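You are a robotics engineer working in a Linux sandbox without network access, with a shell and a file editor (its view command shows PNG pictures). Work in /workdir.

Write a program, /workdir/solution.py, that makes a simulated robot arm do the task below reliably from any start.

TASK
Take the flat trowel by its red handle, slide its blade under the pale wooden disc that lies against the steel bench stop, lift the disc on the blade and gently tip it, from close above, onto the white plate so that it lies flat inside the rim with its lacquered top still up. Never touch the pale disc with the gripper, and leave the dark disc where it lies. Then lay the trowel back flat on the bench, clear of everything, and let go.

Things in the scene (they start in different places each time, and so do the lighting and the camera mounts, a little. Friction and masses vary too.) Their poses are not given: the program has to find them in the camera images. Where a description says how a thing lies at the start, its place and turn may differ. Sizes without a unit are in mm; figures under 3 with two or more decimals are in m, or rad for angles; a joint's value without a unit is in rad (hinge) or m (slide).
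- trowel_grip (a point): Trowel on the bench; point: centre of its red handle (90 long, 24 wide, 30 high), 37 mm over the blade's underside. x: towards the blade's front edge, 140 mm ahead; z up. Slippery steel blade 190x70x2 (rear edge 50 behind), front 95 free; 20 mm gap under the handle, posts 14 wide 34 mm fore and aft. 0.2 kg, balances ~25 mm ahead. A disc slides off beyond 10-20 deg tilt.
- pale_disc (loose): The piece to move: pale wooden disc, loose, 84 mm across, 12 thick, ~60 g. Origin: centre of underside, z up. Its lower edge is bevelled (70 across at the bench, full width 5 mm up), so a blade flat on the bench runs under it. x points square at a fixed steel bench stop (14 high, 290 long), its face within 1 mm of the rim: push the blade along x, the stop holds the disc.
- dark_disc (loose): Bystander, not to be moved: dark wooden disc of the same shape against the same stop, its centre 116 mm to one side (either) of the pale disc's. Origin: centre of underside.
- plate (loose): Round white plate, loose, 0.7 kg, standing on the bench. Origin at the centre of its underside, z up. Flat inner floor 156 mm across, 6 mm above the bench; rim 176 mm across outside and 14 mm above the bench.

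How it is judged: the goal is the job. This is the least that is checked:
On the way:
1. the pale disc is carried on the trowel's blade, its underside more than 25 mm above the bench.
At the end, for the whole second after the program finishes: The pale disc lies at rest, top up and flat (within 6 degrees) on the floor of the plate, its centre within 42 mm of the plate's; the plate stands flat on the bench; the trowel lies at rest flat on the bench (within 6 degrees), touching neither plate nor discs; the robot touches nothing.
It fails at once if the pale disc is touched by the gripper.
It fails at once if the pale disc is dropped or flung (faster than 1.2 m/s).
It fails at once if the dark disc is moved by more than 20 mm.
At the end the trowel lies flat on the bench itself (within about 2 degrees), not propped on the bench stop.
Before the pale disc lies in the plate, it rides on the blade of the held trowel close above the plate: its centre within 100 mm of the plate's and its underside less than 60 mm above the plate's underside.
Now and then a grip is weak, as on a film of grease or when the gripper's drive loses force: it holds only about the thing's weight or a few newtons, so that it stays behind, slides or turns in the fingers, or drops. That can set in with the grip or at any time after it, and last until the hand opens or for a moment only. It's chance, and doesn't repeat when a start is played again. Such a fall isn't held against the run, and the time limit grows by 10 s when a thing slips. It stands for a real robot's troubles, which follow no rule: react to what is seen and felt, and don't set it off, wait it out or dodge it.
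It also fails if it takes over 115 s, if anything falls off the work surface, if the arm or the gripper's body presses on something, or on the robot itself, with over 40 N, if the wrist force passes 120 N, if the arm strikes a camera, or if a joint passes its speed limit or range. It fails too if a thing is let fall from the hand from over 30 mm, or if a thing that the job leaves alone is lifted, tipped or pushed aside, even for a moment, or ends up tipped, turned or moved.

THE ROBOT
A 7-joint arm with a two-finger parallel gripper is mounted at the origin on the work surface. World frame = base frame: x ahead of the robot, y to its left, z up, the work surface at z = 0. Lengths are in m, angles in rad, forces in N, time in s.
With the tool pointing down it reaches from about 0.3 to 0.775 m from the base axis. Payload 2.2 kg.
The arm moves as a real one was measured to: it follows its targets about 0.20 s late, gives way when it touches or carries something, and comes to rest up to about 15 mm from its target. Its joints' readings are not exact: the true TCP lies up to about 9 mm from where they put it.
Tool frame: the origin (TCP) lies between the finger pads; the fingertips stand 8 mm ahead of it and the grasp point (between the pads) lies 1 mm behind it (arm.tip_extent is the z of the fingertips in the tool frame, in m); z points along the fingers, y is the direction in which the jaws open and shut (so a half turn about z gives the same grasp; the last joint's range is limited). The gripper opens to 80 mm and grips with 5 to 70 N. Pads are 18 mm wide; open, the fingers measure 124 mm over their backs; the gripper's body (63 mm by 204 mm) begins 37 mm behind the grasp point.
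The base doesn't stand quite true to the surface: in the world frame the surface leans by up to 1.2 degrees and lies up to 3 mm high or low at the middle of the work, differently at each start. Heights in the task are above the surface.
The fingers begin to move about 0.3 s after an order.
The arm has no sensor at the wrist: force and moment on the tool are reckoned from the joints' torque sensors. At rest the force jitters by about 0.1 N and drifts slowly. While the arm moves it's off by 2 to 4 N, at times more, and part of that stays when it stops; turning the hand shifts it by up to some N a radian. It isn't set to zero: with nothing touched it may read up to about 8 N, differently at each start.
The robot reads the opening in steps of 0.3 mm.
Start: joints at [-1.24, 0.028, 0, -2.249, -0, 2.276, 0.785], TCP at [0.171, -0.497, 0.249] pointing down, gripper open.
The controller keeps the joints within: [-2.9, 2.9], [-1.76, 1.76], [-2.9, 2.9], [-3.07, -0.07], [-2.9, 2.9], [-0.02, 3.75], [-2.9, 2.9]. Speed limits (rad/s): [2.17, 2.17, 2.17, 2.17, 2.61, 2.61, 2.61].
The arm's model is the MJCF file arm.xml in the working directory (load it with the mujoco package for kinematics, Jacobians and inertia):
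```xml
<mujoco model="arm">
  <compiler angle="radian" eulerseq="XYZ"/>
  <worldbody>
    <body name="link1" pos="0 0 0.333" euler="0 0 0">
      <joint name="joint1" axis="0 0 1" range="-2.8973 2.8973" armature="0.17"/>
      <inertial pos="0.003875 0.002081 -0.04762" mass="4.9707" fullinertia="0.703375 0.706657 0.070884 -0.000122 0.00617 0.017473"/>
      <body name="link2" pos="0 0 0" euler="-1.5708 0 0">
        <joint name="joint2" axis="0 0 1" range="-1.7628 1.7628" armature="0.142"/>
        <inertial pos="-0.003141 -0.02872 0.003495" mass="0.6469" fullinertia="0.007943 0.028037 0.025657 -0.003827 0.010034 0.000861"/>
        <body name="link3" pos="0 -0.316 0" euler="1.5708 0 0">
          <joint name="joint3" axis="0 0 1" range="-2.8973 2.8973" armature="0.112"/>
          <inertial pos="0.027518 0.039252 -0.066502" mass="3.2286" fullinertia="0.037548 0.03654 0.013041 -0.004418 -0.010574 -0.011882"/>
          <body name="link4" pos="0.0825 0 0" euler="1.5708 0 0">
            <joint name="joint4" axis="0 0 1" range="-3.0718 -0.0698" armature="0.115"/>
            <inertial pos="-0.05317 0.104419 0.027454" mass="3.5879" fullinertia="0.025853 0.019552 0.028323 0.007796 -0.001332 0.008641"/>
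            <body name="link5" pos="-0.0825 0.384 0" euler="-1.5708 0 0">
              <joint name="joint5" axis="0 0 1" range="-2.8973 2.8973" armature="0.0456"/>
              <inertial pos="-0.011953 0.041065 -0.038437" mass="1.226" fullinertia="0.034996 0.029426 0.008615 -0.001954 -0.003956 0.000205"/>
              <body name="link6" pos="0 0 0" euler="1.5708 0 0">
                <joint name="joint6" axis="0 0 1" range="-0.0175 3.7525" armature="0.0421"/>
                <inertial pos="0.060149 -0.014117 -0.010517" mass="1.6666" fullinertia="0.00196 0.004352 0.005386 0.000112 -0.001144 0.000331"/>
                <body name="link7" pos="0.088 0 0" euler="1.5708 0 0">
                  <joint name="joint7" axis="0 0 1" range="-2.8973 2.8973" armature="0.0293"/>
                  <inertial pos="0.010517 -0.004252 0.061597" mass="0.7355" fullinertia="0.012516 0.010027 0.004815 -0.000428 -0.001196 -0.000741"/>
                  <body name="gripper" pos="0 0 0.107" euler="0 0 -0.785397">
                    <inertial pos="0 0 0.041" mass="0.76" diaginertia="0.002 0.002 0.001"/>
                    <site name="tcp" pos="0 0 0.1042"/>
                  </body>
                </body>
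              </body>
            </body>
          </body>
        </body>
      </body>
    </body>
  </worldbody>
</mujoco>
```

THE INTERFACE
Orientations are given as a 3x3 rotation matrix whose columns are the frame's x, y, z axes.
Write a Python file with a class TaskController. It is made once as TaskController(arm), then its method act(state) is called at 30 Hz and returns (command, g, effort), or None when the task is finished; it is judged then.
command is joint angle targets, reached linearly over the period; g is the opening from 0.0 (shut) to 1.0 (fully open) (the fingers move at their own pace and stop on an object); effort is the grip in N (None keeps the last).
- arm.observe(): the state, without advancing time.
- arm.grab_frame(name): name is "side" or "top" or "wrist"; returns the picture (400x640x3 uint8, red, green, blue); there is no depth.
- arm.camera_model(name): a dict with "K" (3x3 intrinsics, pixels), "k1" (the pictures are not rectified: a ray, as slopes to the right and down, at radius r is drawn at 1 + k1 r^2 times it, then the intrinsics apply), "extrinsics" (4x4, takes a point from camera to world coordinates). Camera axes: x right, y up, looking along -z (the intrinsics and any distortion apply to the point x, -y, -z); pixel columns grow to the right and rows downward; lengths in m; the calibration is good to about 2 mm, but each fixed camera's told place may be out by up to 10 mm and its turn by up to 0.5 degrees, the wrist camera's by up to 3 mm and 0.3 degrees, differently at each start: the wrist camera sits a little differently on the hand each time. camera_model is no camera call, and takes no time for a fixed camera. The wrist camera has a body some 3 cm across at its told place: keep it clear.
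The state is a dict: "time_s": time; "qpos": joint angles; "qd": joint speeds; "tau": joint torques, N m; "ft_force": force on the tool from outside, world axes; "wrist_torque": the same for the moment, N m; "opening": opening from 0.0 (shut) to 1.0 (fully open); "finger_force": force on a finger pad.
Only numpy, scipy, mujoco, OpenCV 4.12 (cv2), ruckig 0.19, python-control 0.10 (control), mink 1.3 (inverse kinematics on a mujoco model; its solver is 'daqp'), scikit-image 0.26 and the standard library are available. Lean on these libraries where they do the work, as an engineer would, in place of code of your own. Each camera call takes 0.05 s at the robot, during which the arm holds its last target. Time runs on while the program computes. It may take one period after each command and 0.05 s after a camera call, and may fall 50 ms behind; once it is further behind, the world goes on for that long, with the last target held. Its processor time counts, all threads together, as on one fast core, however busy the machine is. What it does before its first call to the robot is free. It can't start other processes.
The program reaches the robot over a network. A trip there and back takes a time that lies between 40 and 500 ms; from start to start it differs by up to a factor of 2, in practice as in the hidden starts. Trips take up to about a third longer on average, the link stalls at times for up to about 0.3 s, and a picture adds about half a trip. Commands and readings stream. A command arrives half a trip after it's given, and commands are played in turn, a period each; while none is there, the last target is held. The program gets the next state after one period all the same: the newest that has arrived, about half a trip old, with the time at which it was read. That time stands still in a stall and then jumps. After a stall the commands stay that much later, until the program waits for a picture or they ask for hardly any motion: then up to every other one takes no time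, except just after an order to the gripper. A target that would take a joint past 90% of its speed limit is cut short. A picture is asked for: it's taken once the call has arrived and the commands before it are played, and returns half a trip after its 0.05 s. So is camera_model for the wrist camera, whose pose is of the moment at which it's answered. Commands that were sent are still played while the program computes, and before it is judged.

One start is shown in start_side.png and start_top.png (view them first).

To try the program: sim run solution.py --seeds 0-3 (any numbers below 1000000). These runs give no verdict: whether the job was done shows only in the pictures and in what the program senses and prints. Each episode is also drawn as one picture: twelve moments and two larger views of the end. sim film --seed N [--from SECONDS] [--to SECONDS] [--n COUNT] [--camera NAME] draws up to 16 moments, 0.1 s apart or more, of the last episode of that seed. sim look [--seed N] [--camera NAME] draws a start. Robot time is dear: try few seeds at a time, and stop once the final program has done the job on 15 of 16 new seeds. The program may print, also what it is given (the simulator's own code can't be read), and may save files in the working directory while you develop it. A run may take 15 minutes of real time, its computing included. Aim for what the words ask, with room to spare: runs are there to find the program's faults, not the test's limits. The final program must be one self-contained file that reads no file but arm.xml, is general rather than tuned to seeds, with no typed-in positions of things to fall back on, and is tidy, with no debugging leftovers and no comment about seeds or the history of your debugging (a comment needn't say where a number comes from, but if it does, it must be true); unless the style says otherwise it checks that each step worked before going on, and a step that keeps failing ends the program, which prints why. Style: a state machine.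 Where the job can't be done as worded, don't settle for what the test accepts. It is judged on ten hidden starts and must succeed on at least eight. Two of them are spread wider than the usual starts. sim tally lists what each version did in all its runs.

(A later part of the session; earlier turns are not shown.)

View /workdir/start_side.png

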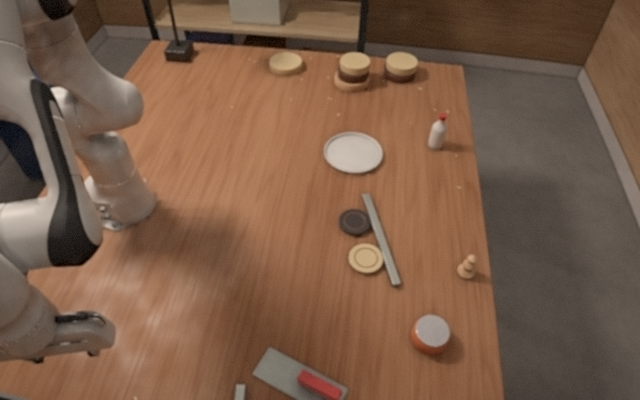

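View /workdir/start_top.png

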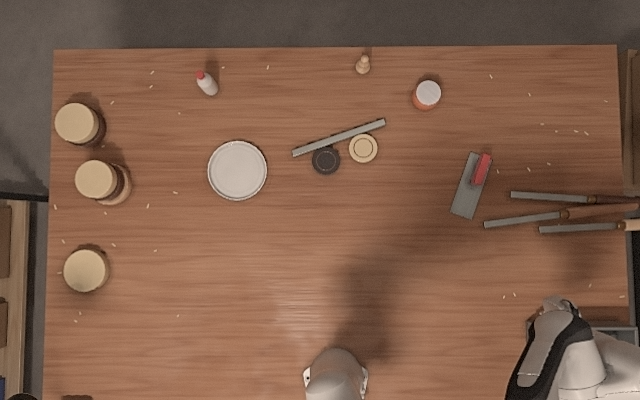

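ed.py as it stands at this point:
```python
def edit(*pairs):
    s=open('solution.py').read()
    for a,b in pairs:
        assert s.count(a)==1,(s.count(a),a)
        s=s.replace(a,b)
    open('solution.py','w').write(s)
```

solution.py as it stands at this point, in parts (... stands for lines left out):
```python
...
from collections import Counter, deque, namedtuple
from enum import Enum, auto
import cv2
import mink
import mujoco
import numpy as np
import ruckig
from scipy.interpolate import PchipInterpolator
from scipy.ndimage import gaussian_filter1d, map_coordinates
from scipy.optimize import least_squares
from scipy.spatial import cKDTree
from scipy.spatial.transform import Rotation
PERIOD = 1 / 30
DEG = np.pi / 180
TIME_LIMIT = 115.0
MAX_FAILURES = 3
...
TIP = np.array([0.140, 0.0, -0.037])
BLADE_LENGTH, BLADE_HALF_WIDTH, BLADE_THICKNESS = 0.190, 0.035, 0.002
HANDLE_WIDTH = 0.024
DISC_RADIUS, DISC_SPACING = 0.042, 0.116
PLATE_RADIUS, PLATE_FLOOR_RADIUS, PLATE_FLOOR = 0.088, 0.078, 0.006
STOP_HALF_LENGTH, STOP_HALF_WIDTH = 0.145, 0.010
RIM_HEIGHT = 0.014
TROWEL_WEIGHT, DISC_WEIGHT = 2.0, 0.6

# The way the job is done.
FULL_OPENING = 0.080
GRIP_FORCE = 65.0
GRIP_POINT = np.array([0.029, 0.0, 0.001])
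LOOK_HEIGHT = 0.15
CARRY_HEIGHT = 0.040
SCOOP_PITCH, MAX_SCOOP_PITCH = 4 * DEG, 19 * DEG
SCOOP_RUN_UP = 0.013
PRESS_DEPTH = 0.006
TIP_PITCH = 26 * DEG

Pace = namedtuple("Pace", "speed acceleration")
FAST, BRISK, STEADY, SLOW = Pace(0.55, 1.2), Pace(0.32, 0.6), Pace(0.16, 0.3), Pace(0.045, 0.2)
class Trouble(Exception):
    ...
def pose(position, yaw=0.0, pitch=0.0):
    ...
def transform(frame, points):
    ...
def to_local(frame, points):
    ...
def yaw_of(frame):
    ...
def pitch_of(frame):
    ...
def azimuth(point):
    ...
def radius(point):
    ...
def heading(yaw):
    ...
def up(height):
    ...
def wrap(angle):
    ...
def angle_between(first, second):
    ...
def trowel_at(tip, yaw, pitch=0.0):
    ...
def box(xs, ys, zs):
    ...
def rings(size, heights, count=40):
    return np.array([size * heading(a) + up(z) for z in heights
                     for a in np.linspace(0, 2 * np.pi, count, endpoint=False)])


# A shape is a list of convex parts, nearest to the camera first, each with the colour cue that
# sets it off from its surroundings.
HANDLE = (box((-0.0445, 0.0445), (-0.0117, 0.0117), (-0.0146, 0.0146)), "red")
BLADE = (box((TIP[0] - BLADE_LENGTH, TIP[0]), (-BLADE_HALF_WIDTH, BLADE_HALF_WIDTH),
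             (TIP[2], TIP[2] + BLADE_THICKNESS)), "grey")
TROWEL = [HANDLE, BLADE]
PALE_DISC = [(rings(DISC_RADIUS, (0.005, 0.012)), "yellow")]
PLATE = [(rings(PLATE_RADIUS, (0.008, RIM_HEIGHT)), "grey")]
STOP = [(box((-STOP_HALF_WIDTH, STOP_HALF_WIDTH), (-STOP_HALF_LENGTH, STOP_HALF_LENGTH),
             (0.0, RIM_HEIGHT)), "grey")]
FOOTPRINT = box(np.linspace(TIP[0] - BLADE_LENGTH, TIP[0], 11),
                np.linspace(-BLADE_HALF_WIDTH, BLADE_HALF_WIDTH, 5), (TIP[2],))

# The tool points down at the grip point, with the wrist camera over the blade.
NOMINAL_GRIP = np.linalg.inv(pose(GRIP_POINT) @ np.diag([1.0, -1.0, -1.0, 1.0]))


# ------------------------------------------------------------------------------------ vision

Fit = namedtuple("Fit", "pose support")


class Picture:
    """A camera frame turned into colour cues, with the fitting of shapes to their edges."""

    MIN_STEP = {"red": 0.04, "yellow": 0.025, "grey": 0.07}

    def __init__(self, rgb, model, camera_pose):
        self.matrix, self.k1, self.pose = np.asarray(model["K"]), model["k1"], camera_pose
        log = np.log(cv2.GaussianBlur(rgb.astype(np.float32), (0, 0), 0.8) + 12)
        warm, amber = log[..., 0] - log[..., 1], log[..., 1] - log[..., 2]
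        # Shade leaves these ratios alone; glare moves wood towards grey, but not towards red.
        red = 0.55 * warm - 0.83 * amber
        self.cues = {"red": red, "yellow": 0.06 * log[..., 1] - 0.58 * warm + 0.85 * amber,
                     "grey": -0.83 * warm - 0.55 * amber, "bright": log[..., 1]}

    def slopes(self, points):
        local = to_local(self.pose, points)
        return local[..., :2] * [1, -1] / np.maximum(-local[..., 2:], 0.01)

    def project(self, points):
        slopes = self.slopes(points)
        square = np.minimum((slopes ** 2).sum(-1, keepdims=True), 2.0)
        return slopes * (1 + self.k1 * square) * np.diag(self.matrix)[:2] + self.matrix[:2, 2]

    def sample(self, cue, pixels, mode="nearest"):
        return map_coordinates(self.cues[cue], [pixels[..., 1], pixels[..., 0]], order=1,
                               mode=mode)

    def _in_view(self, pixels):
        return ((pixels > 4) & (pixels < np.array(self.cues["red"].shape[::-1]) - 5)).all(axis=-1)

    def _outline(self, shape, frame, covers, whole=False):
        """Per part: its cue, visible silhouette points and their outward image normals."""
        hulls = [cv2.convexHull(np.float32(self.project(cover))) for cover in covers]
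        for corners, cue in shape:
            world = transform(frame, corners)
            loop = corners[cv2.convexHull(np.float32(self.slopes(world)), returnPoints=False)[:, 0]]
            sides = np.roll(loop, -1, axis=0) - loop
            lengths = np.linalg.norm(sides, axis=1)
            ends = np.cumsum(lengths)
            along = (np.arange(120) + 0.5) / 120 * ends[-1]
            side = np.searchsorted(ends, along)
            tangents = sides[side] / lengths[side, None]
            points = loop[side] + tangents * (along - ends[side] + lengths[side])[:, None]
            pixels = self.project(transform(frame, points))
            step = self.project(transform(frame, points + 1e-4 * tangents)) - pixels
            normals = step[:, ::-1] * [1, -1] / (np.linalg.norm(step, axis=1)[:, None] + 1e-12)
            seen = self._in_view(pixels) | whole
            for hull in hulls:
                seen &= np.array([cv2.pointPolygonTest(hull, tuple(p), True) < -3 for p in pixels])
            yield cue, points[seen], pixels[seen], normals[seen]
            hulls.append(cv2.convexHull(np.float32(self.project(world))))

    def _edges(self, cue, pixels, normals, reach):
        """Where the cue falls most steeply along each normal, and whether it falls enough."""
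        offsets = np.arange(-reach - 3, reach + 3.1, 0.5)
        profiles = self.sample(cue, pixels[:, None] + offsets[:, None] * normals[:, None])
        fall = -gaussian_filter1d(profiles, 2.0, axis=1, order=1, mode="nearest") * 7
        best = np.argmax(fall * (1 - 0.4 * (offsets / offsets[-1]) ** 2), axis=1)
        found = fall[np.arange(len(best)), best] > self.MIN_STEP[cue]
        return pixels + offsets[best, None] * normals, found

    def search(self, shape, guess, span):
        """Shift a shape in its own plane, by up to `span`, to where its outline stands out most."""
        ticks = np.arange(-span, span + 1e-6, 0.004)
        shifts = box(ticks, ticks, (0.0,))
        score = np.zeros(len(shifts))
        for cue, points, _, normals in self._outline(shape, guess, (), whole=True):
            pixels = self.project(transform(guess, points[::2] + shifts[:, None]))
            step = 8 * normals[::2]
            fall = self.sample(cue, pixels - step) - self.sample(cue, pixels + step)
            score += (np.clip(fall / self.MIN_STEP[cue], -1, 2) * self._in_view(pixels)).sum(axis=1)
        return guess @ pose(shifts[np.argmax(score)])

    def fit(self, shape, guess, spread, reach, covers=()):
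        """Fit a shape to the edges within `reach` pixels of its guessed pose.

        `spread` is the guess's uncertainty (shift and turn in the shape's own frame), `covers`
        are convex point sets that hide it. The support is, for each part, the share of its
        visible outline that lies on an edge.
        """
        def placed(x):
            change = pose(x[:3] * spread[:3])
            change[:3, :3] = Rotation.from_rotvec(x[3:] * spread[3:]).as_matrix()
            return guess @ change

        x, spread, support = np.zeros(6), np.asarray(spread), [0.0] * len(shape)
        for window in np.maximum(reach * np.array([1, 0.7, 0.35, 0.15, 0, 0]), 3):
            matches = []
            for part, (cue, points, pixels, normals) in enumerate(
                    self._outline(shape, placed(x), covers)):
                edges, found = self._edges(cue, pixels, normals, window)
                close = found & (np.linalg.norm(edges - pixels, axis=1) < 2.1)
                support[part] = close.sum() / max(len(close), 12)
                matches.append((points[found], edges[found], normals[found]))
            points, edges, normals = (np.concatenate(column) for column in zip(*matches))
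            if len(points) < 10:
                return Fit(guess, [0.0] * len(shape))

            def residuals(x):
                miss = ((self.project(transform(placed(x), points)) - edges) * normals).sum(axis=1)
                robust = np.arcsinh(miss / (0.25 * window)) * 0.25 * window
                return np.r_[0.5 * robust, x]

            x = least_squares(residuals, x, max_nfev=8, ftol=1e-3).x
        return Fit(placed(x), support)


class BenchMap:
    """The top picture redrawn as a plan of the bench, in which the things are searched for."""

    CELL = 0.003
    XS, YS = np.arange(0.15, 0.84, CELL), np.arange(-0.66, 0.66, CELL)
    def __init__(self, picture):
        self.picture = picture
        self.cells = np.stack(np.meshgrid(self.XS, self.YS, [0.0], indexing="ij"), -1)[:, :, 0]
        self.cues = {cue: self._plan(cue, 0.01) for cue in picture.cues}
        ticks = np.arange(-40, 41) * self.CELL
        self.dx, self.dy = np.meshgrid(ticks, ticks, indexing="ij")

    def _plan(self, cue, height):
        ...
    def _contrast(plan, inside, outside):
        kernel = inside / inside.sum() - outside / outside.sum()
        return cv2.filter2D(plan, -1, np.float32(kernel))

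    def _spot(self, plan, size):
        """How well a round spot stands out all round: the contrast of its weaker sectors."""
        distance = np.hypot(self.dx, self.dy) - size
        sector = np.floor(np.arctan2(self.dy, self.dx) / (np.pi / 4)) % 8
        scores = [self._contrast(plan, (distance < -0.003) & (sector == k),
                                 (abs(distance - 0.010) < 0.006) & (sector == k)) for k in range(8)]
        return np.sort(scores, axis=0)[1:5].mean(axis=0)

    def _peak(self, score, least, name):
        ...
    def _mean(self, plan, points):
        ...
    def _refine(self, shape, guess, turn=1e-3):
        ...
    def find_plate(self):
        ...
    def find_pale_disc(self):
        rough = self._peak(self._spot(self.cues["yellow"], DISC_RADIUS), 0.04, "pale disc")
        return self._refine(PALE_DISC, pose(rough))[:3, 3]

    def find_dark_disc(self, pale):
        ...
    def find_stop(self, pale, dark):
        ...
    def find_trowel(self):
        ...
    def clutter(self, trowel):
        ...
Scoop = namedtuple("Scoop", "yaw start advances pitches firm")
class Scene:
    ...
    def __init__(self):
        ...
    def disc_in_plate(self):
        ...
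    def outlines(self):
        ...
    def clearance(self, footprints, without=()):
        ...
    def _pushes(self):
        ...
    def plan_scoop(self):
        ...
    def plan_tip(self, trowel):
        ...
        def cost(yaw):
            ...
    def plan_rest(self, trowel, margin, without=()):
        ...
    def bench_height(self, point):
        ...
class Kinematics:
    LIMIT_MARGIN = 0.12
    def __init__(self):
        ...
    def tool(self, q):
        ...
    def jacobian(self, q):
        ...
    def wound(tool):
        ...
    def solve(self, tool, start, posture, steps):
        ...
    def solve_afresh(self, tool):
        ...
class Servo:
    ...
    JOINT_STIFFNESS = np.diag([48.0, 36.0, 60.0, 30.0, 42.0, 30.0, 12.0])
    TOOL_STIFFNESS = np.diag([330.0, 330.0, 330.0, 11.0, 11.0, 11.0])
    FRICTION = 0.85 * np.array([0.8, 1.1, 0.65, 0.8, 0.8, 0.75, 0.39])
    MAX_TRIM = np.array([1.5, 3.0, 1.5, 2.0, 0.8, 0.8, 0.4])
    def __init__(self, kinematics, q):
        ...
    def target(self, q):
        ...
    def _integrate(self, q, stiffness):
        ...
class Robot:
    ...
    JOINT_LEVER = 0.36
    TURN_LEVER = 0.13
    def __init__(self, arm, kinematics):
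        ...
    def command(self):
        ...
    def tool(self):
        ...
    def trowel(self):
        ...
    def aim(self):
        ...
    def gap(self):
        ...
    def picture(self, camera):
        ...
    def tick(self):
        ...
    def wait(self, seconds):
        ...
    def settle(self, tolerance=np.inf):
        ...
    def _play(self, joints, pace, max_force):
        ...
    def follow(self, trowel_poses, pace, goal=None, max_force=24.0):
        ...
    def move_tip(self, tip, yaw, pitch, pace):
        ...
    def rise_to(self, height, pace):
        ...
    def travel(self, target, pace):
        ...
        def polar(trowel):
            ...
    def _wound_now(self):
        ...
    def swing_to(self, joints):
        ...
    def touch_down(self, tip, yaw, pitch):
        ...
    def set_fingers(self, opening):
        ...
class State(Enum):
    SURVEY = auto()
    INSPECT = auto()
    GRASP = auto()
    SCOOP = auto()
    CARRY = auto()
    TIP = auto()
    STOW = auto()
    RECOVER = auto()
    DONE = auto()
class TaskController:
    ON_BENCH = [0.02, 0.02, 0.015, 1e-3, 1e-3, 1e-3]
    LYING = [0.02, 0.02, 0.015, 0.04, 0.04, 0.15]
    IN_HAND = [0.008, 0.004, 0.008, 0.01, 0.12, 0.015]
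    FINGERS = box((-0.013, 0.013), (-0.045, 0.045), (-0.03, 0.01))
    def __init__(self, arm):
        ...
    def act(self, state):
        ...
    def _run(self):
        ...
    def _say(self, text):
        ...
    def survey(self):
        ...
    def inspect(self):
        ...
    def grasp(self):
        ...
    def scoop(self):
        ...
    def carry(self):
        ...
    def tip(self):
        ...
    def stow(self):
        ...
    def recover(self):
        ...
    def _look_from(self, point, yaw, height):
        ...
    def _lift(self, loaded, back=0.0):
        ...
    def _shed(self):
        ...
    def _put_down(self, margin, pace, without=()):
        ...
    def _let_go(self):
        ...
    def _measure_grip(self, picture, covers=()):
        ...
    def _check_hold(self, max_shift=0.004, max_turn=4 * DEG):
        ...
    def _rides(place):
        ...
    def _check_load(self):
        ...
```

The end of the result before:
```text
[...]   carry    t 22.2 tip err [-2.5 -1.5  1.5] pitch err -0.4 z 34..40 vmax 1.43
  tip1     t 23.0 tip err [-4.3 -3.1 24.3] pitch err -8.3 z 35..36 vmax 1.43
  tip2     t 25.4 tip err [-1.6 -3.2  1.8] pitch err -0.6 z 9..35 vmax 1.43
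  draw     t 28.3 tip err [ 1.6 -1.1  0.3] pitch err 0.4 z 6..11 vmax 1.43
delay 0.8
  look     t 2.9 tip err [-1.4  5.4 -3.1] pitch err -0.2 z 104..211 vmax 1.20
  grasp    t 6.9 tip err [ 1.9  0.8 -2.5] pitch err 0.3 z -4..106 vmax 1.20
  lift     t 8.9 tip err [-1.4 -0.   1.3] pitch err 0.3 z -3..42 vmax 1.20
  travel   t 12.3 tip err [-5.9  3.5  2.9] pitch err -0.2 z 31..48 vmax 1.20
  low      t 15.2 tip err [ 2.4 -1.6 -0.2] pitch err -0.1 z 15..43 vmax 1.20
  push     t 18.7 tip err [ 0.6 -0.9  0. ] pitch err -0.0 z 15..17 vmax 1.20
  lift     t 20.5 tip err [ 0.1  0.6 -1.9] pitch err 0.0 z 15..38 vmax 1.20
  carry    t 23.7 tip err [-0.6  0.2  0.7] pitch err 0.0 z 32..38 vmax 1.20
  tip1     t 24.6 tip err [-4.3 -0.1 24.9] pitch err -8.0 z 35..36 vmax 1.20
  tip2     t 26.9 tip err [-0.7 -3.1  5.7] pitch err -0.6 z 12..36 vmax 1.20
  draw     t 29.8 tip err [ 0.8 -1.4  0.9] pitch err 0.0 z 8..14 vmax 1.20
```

```bash
cd /workdir; python - <<'E'
from ed import edit
edit(('''cv2.filter2D(plan, -1, np.float32(kernel))''','''cv2.filter2D(plan, -1, np.float32(kernel), borderType=cv2.BORDER_CONSTANT)'''),
('''        return np.sort(scores, axis=0)[1:5].mean(axis=0)''','''        return np.sort(scores, axis=0)[1:5].mean(axis=0) * self.within_reach'''),
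('''        ticks = np.arange(-40, 41)''','''        self.within_reach = abs(np.linalg.norm(self.cells, axis=2) - 0.53) < 0.30
        ticks = np.arange(-40, 41)'''),
('np.arange(0.15, 0.84, CELL), np.arange(-0.66, 0.66, CELL)','np.arange(0.15, 0.88, CELL), np.arange(-0.66, 0.66, CELL)'),
('CARRY_HEIGHT = 0.040','CARRY_HEIGHT = 0.044'),
('DISC_RADIUS), 0.04, "pale','DISC_RADIUS), 0.03, "pale'),
)
E
python t_top.py | cut -c1-100
```

View /workdir/m0.png

```text
0 ['0.283/0.097', '0.079/0.041', '0.331/0.021'] t0.44 gap 0.0 skew 0 pitch 4-4 [ 0.67 -0.11] [0.59 0
1 ['0.231/0.079', '0.100/0.029', '0.296/0.011'] t0.43 gap 0.0 skew 0 pitch 4-4 [ 0.62 -0.07] [ 0.52 
2 ['0.231/0.078', '0.085/0.043', '0.285/0.030'] t0.40 gap -0.0 skew 0 pitch 4-4 [ 0.68 -0.01] [0.46 
3 ['0.231/0.089', '0.094/0.027', '0.229/0.019'] t0.41 gap 0.0 skew -25 pitch 4-4 [ 0.72 -0.14] [ 0.5
4 ['0.254/0.056', '0.090/0.025', '0.327/0.016'] t0.41 gap 0.0 skew 0 pitch 4-4 [ 0.65 -0.1 ] [0.58 0
5 ['0.240/0.081', '0.103/0.020', '0.272/0.007'] t0.38 gap -0.0 skew 0 pitch 4-4 [0.59 0.13] [ 0.5  -
6 ['0.198/0.047', '0.079/0.014', '0.239/0.013'] t0.40 gap 0.0 skew 0 pitch 4-4 [0.58 0.12] [0.34 0.3
7 ['0.190/0.062', '0.089/0.044', '0.187/0.007'] t0.42 gap -0.0 skew 0 pitch 4-4 [ 0.68 -0.03] [0.51 
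8 ['0.254/0.065', '0.098/0.033', '0.268/0.011'] t0.41 gap -0.0 skew 0 pitch 4-4 [0.64 0.06] [0.51 0.
9 ['0.235/0.073', '0.081/0.035', '0.304/0.009'] t0.43 gap 0.0 skew 0 pitch 4-4 [0.67 0.04] [0.53 0.2
10 ['0.235/0.071', '0.102/0.084', '0.274/0.030'] t0.42 gap 0.0 skew 0 pitch 4-4 [ 0.69 -0.13] [0.48 
11 ['0.252/0.066', '0.074/0.059', '0.324/0.022'] t0.41 gap 0.0 skew 0 pitch 4-4 [ 0.57 -0.03] [0.51 
12 ['0.289/0.102', '0.085/0.042', '0.292/0.005'] t0.40 gap 0.0 skew 0 pitch 4-4 [ 0.56 -0.02] [0.63 
13 ['0.192/0.065', '0.084/0.041', '0.230/0.013'] t0.40 gap -0.0 skew 0 pitch 4-4 [ 0.6  -0.03] [0.57
14 ['0.242/0.054', '0.096/0.050', '0.192/0.014'] t0.43 gap 0.0 skew 0 pitch 4-4 [ 0.57 -0.06] [ 0.56
15 ['0.203/0.079', '0.091/0.054', '0.211/0.005'] t0.37 gap -0.0 skew 0 pitch 4-4 [0.66 0.08] [0.46 0
16 ['0.254/0.091', '0.088/0.063', '0.308/0.014'] t0.39 gap -0.0 skew 0 pitch 4-4 [ 0.55 -0.17] [0.44
17 ['0.201/0.054', '0.080/0.016', '0.218/0.012'] t0.38 gap 0.0 skew 0 pitch 4-4 [0.67 0.04] [0.52 0.
18 ['0.225/0.068', '0.092/0.024', '0.282/0.022'] t0.38 gap -0.0 skew 0 pitch 17-7 [0.6  0.13] [0.41 
19 ['0.182/0.079', '0.086/0.028', '0.299/0.006'] t0.37 gap -0.0 skew 0 pitch 4-4 [ 0.66 -0.01] [ 0.4
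20 ['0.229/0.067', '0.102/0.033', '0.289/0.008'] t0.38 gap -0.0 skew 0 pitch 4-4 [ 0.69 -0.  ] [0.39
21 ['0.231/0.081', '0.091/0.020', '0.209/0.007'] t0.38 gap -0.0 skew 0 pitch 4-4 [0.6  0.17] [ 0.53 
22 ['0.213/0.070', '0.105/0.036', '0.266/0.009'] t0.39 gap -0.0 skew 0 pitch 4-4 [0.7  0.03] [ 0.56 
23 ['0.242/0.072', '0.097/0.051', '0.247/0.009'] t0.38 gap 0.0 skew 0 pitch 4-4 [ 0.63 -0.02] [0.62 
24 ['0.211/0.070', '0.087/0.010', '0.314/0.014'] t0.39 gap 0.0 skew 0 pitch 4-4 [ 0.66 -0.01] [0.47 
25 ['0.192/0.087', '0.093/0.048', '0.215/0.014'] t0.40 gap -0.0 skew 0 pitch 4-4 [ 0.65 -0.08] [0.53
26 ['0.198/0.062', '0.071/0.043', '0.270/0.022'] t0.39 gap -0.0 skew 0 pitch 4-4 [ 0.69 -0.03] [ 0.4
27 ['0.260/0.088', '0.098/0.048', '0.243/0.006'] t0.41 gap -0.0 skew 0 pitch 4-4 [ 0.68 -0.07] [0.39
28 ['0.252/0.091', '0.090/0.035', '0.281/0.007'] t0.41 gap 0.0 skew 0 pitch 4-4 [0.58 0.01] [ 0.49 -
29 ['0.243/0.080', '0.080/0.029', '0.277/0.010'] t0.45 gap 0.0 skew 0 pitch 4-4 [ 0.57 -0.13] [0.46 
30 ['0.256/0.081', '0.098/0.057', '0.298/0.016'] t0.41 gap 0.0 skew 0 pitch 4-4 [ 0.69 -0.03] [ 0.53
31 ['0.186/0.073', '0.096/0.068', '0.244/0.023'] t0.43 gap -0.0 skew 0 pitch 4-4 [ 0.68 -0.16] [0.44
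32 ['0.216/0.080', '0.094/0.045', '0.305/0.004'] t0.41 gap 0.0 skew 0 pitch 4-4 [0.64 0.04] [0.47 0.
33 ['0.269/0.071', '0.084/0.022', '0.318/0.026'] t0.40 gap 0.0 skew 0 pitch 4-4 [ 0.68 -0.04] [0.53 
34 ['0.230/0.069', '0.094/0.078', '0.220/0.020'] t0.42 gap 0.0 skew 0 pitch 4-4 [0.61 0.15] [0.47 0.
35 ['0.180/0.060', '0.089/0.028', '0.213/0.023'] t0.42 gap -0.0 skew 0 pitch 4-4 [ 0.56 -0.06] [ 0.5
36 ['0.253/0.082', '0.092/0.019', '0.191/0.011'] t0.41 gap -0.0 skew 0 pitch 4-4 [ 0.58 -0.06] [ 0.4
37 ['0.184/0.053', '0.058/0.019', '0.300/0.037'] t0.42 gap 0.0 skew 0 pitch 4-4 [ 0.71 -0.05] [0.6  
38 ['0.241/0.086', '0.095/0.033', '0.247/0.003'] t0.42 gap 0.0 skew 0 pitch 4-4 [ 0.58 -0.04] [0.4  
39 ['0.251/0.084', '0.083/0.021', '0.281/0.007'] t0.41 gap -0.0 skew 0 pitch 4-4 [0.65 0.05] [ 0.47 
40 ['0.169/0.070', '0.109/0.050', '0.233/0.013'] t0.40 gap 0.0 skew 0 pitch 4-4 [0.62 0.07] [ 0.43 -
41 ['0.205/0.099', '0.088/0.043', '0.194/0.004'] t0.38 gap -0.0 skew 0 pitch 4-4 [0.64 0.04] [ 0.6  
42 ['0.246/0.057', '0.089/0.028', '0.201/0.015'] t0.38 gap -0.0 skew 0 pitch 4-4 [ 0.65 -0.05] [0.45
43 ['0.215/0.063', '0.103/0.020', '0.283/0.021'] t0.40 gap 0.0 skew -15 pitch 4-4 [ 0.68 -0.07] [ 0.
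44 ['0.241/0.076', '0.084/0.033', '0.264/0.019'] t0.39 gap -0.0 skew -15 pitch 4-4 [ 0.62 -0.11] [ 0
45 ['0.214/0.066', '0.103/0.035', '0.310/0.016'] t0.39 gap 0.0 skew 0 pitch 4-4 [0.66 0.05] [ 0.53 -
46 ['0.232/0.049', '0.086/0.023', '0.303/0.025'] t0.40 gap 0.0 skew 0 pitch 4-4 [ 0.59 -0.06] [0.44 
47 ['0.280/0.070', '0.096/0.052', '0.311/0.004'] t0.40 gap 0.0 skew 0 pitch 4-4 [ 0.57 -0.13] [ 0.48
48 ['0.257/0.072', '0.102/0.030', '0.329/0.015'] t0.40 gap -0.0 skew 0 pitch 4-4 [0.68 0.06] [0.56 0
49 ['0.236/0.062', '0.080/0.062', '0.236/0.009'] t0.41 gap -0.0 skew 0 pitch 4-4 [ 0.68 -0.09] [ 0.4
50 ['0.246/0.066', '0.081/0.079', '0.281/0.005'] t0.39 gap 0.0 skew 0 pitch 4-4 [ 0.64 -0.08] [0.51 
51 ['0.223/0.081', '0.106/0.048', '0.275/0.017'] t0.39 gap 0.0 skew 0 pitch 4-4 [0.69 0.04] [0.5 0.3
52 ['0.226/0.056', '0.074/0.016', '0.326/0.021'] t0.38 gap -0.0 skew -5 pitch 4-4 [ 0.56 -0.11] [ 0.
53 ['0.211/0.076', '0.106/0.030', '0.304/0.016'] t0.37 gap -0.0 skew 0 pitch 4-4 [0.61 0.09] [0.53 0
54 ['0.267/0.092', '0.094/0.072', '0.215/0.016'] t0.37 gap -0.0 skew 0 pitch 4-4 [ 0.56 -0.01] [0.5 
55 ['0.222/0.063', '0.101/0.027', '0.268/0.008'] t0.39 gap -0.0 skew 0 pitch 4-4 [ 0.7  -0.03] [ 0.5
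56 ['0.206/0.088', '0.083/0.076', '0.319/0.016'] t0.37 gap 0.0 skew 0 pitch 4-4 [ 0.71 -0.09] [0.41 
57 ['0.255/0.078', '0.106/0.018', '0.268/0.014'] t0.38 gap 0.0 skew 0 pitch 4-4 [ 0.62 -0.01] [0.41 
58 ['0.197/0.062', '0.082/0.029', '0.210/0.019'] t0.38 gap 0.0 skew 0 pitch 4-4 [0.71 0.02] [ 0.59 -
59 ['0.225/0.096', '0.106/0.032', '0.284/0.031'] t0.37 gap -0.0 skew 0 pitch 4-4 [ 0.66 -0.01] [ 0.4
60 ['0.207/0.049', '0.088/0.046', '0.202/0.009'] t0.38 gap 0.0 skew 0 pitch 4-4 [0.67 0.  ] [ 0.64 -
```

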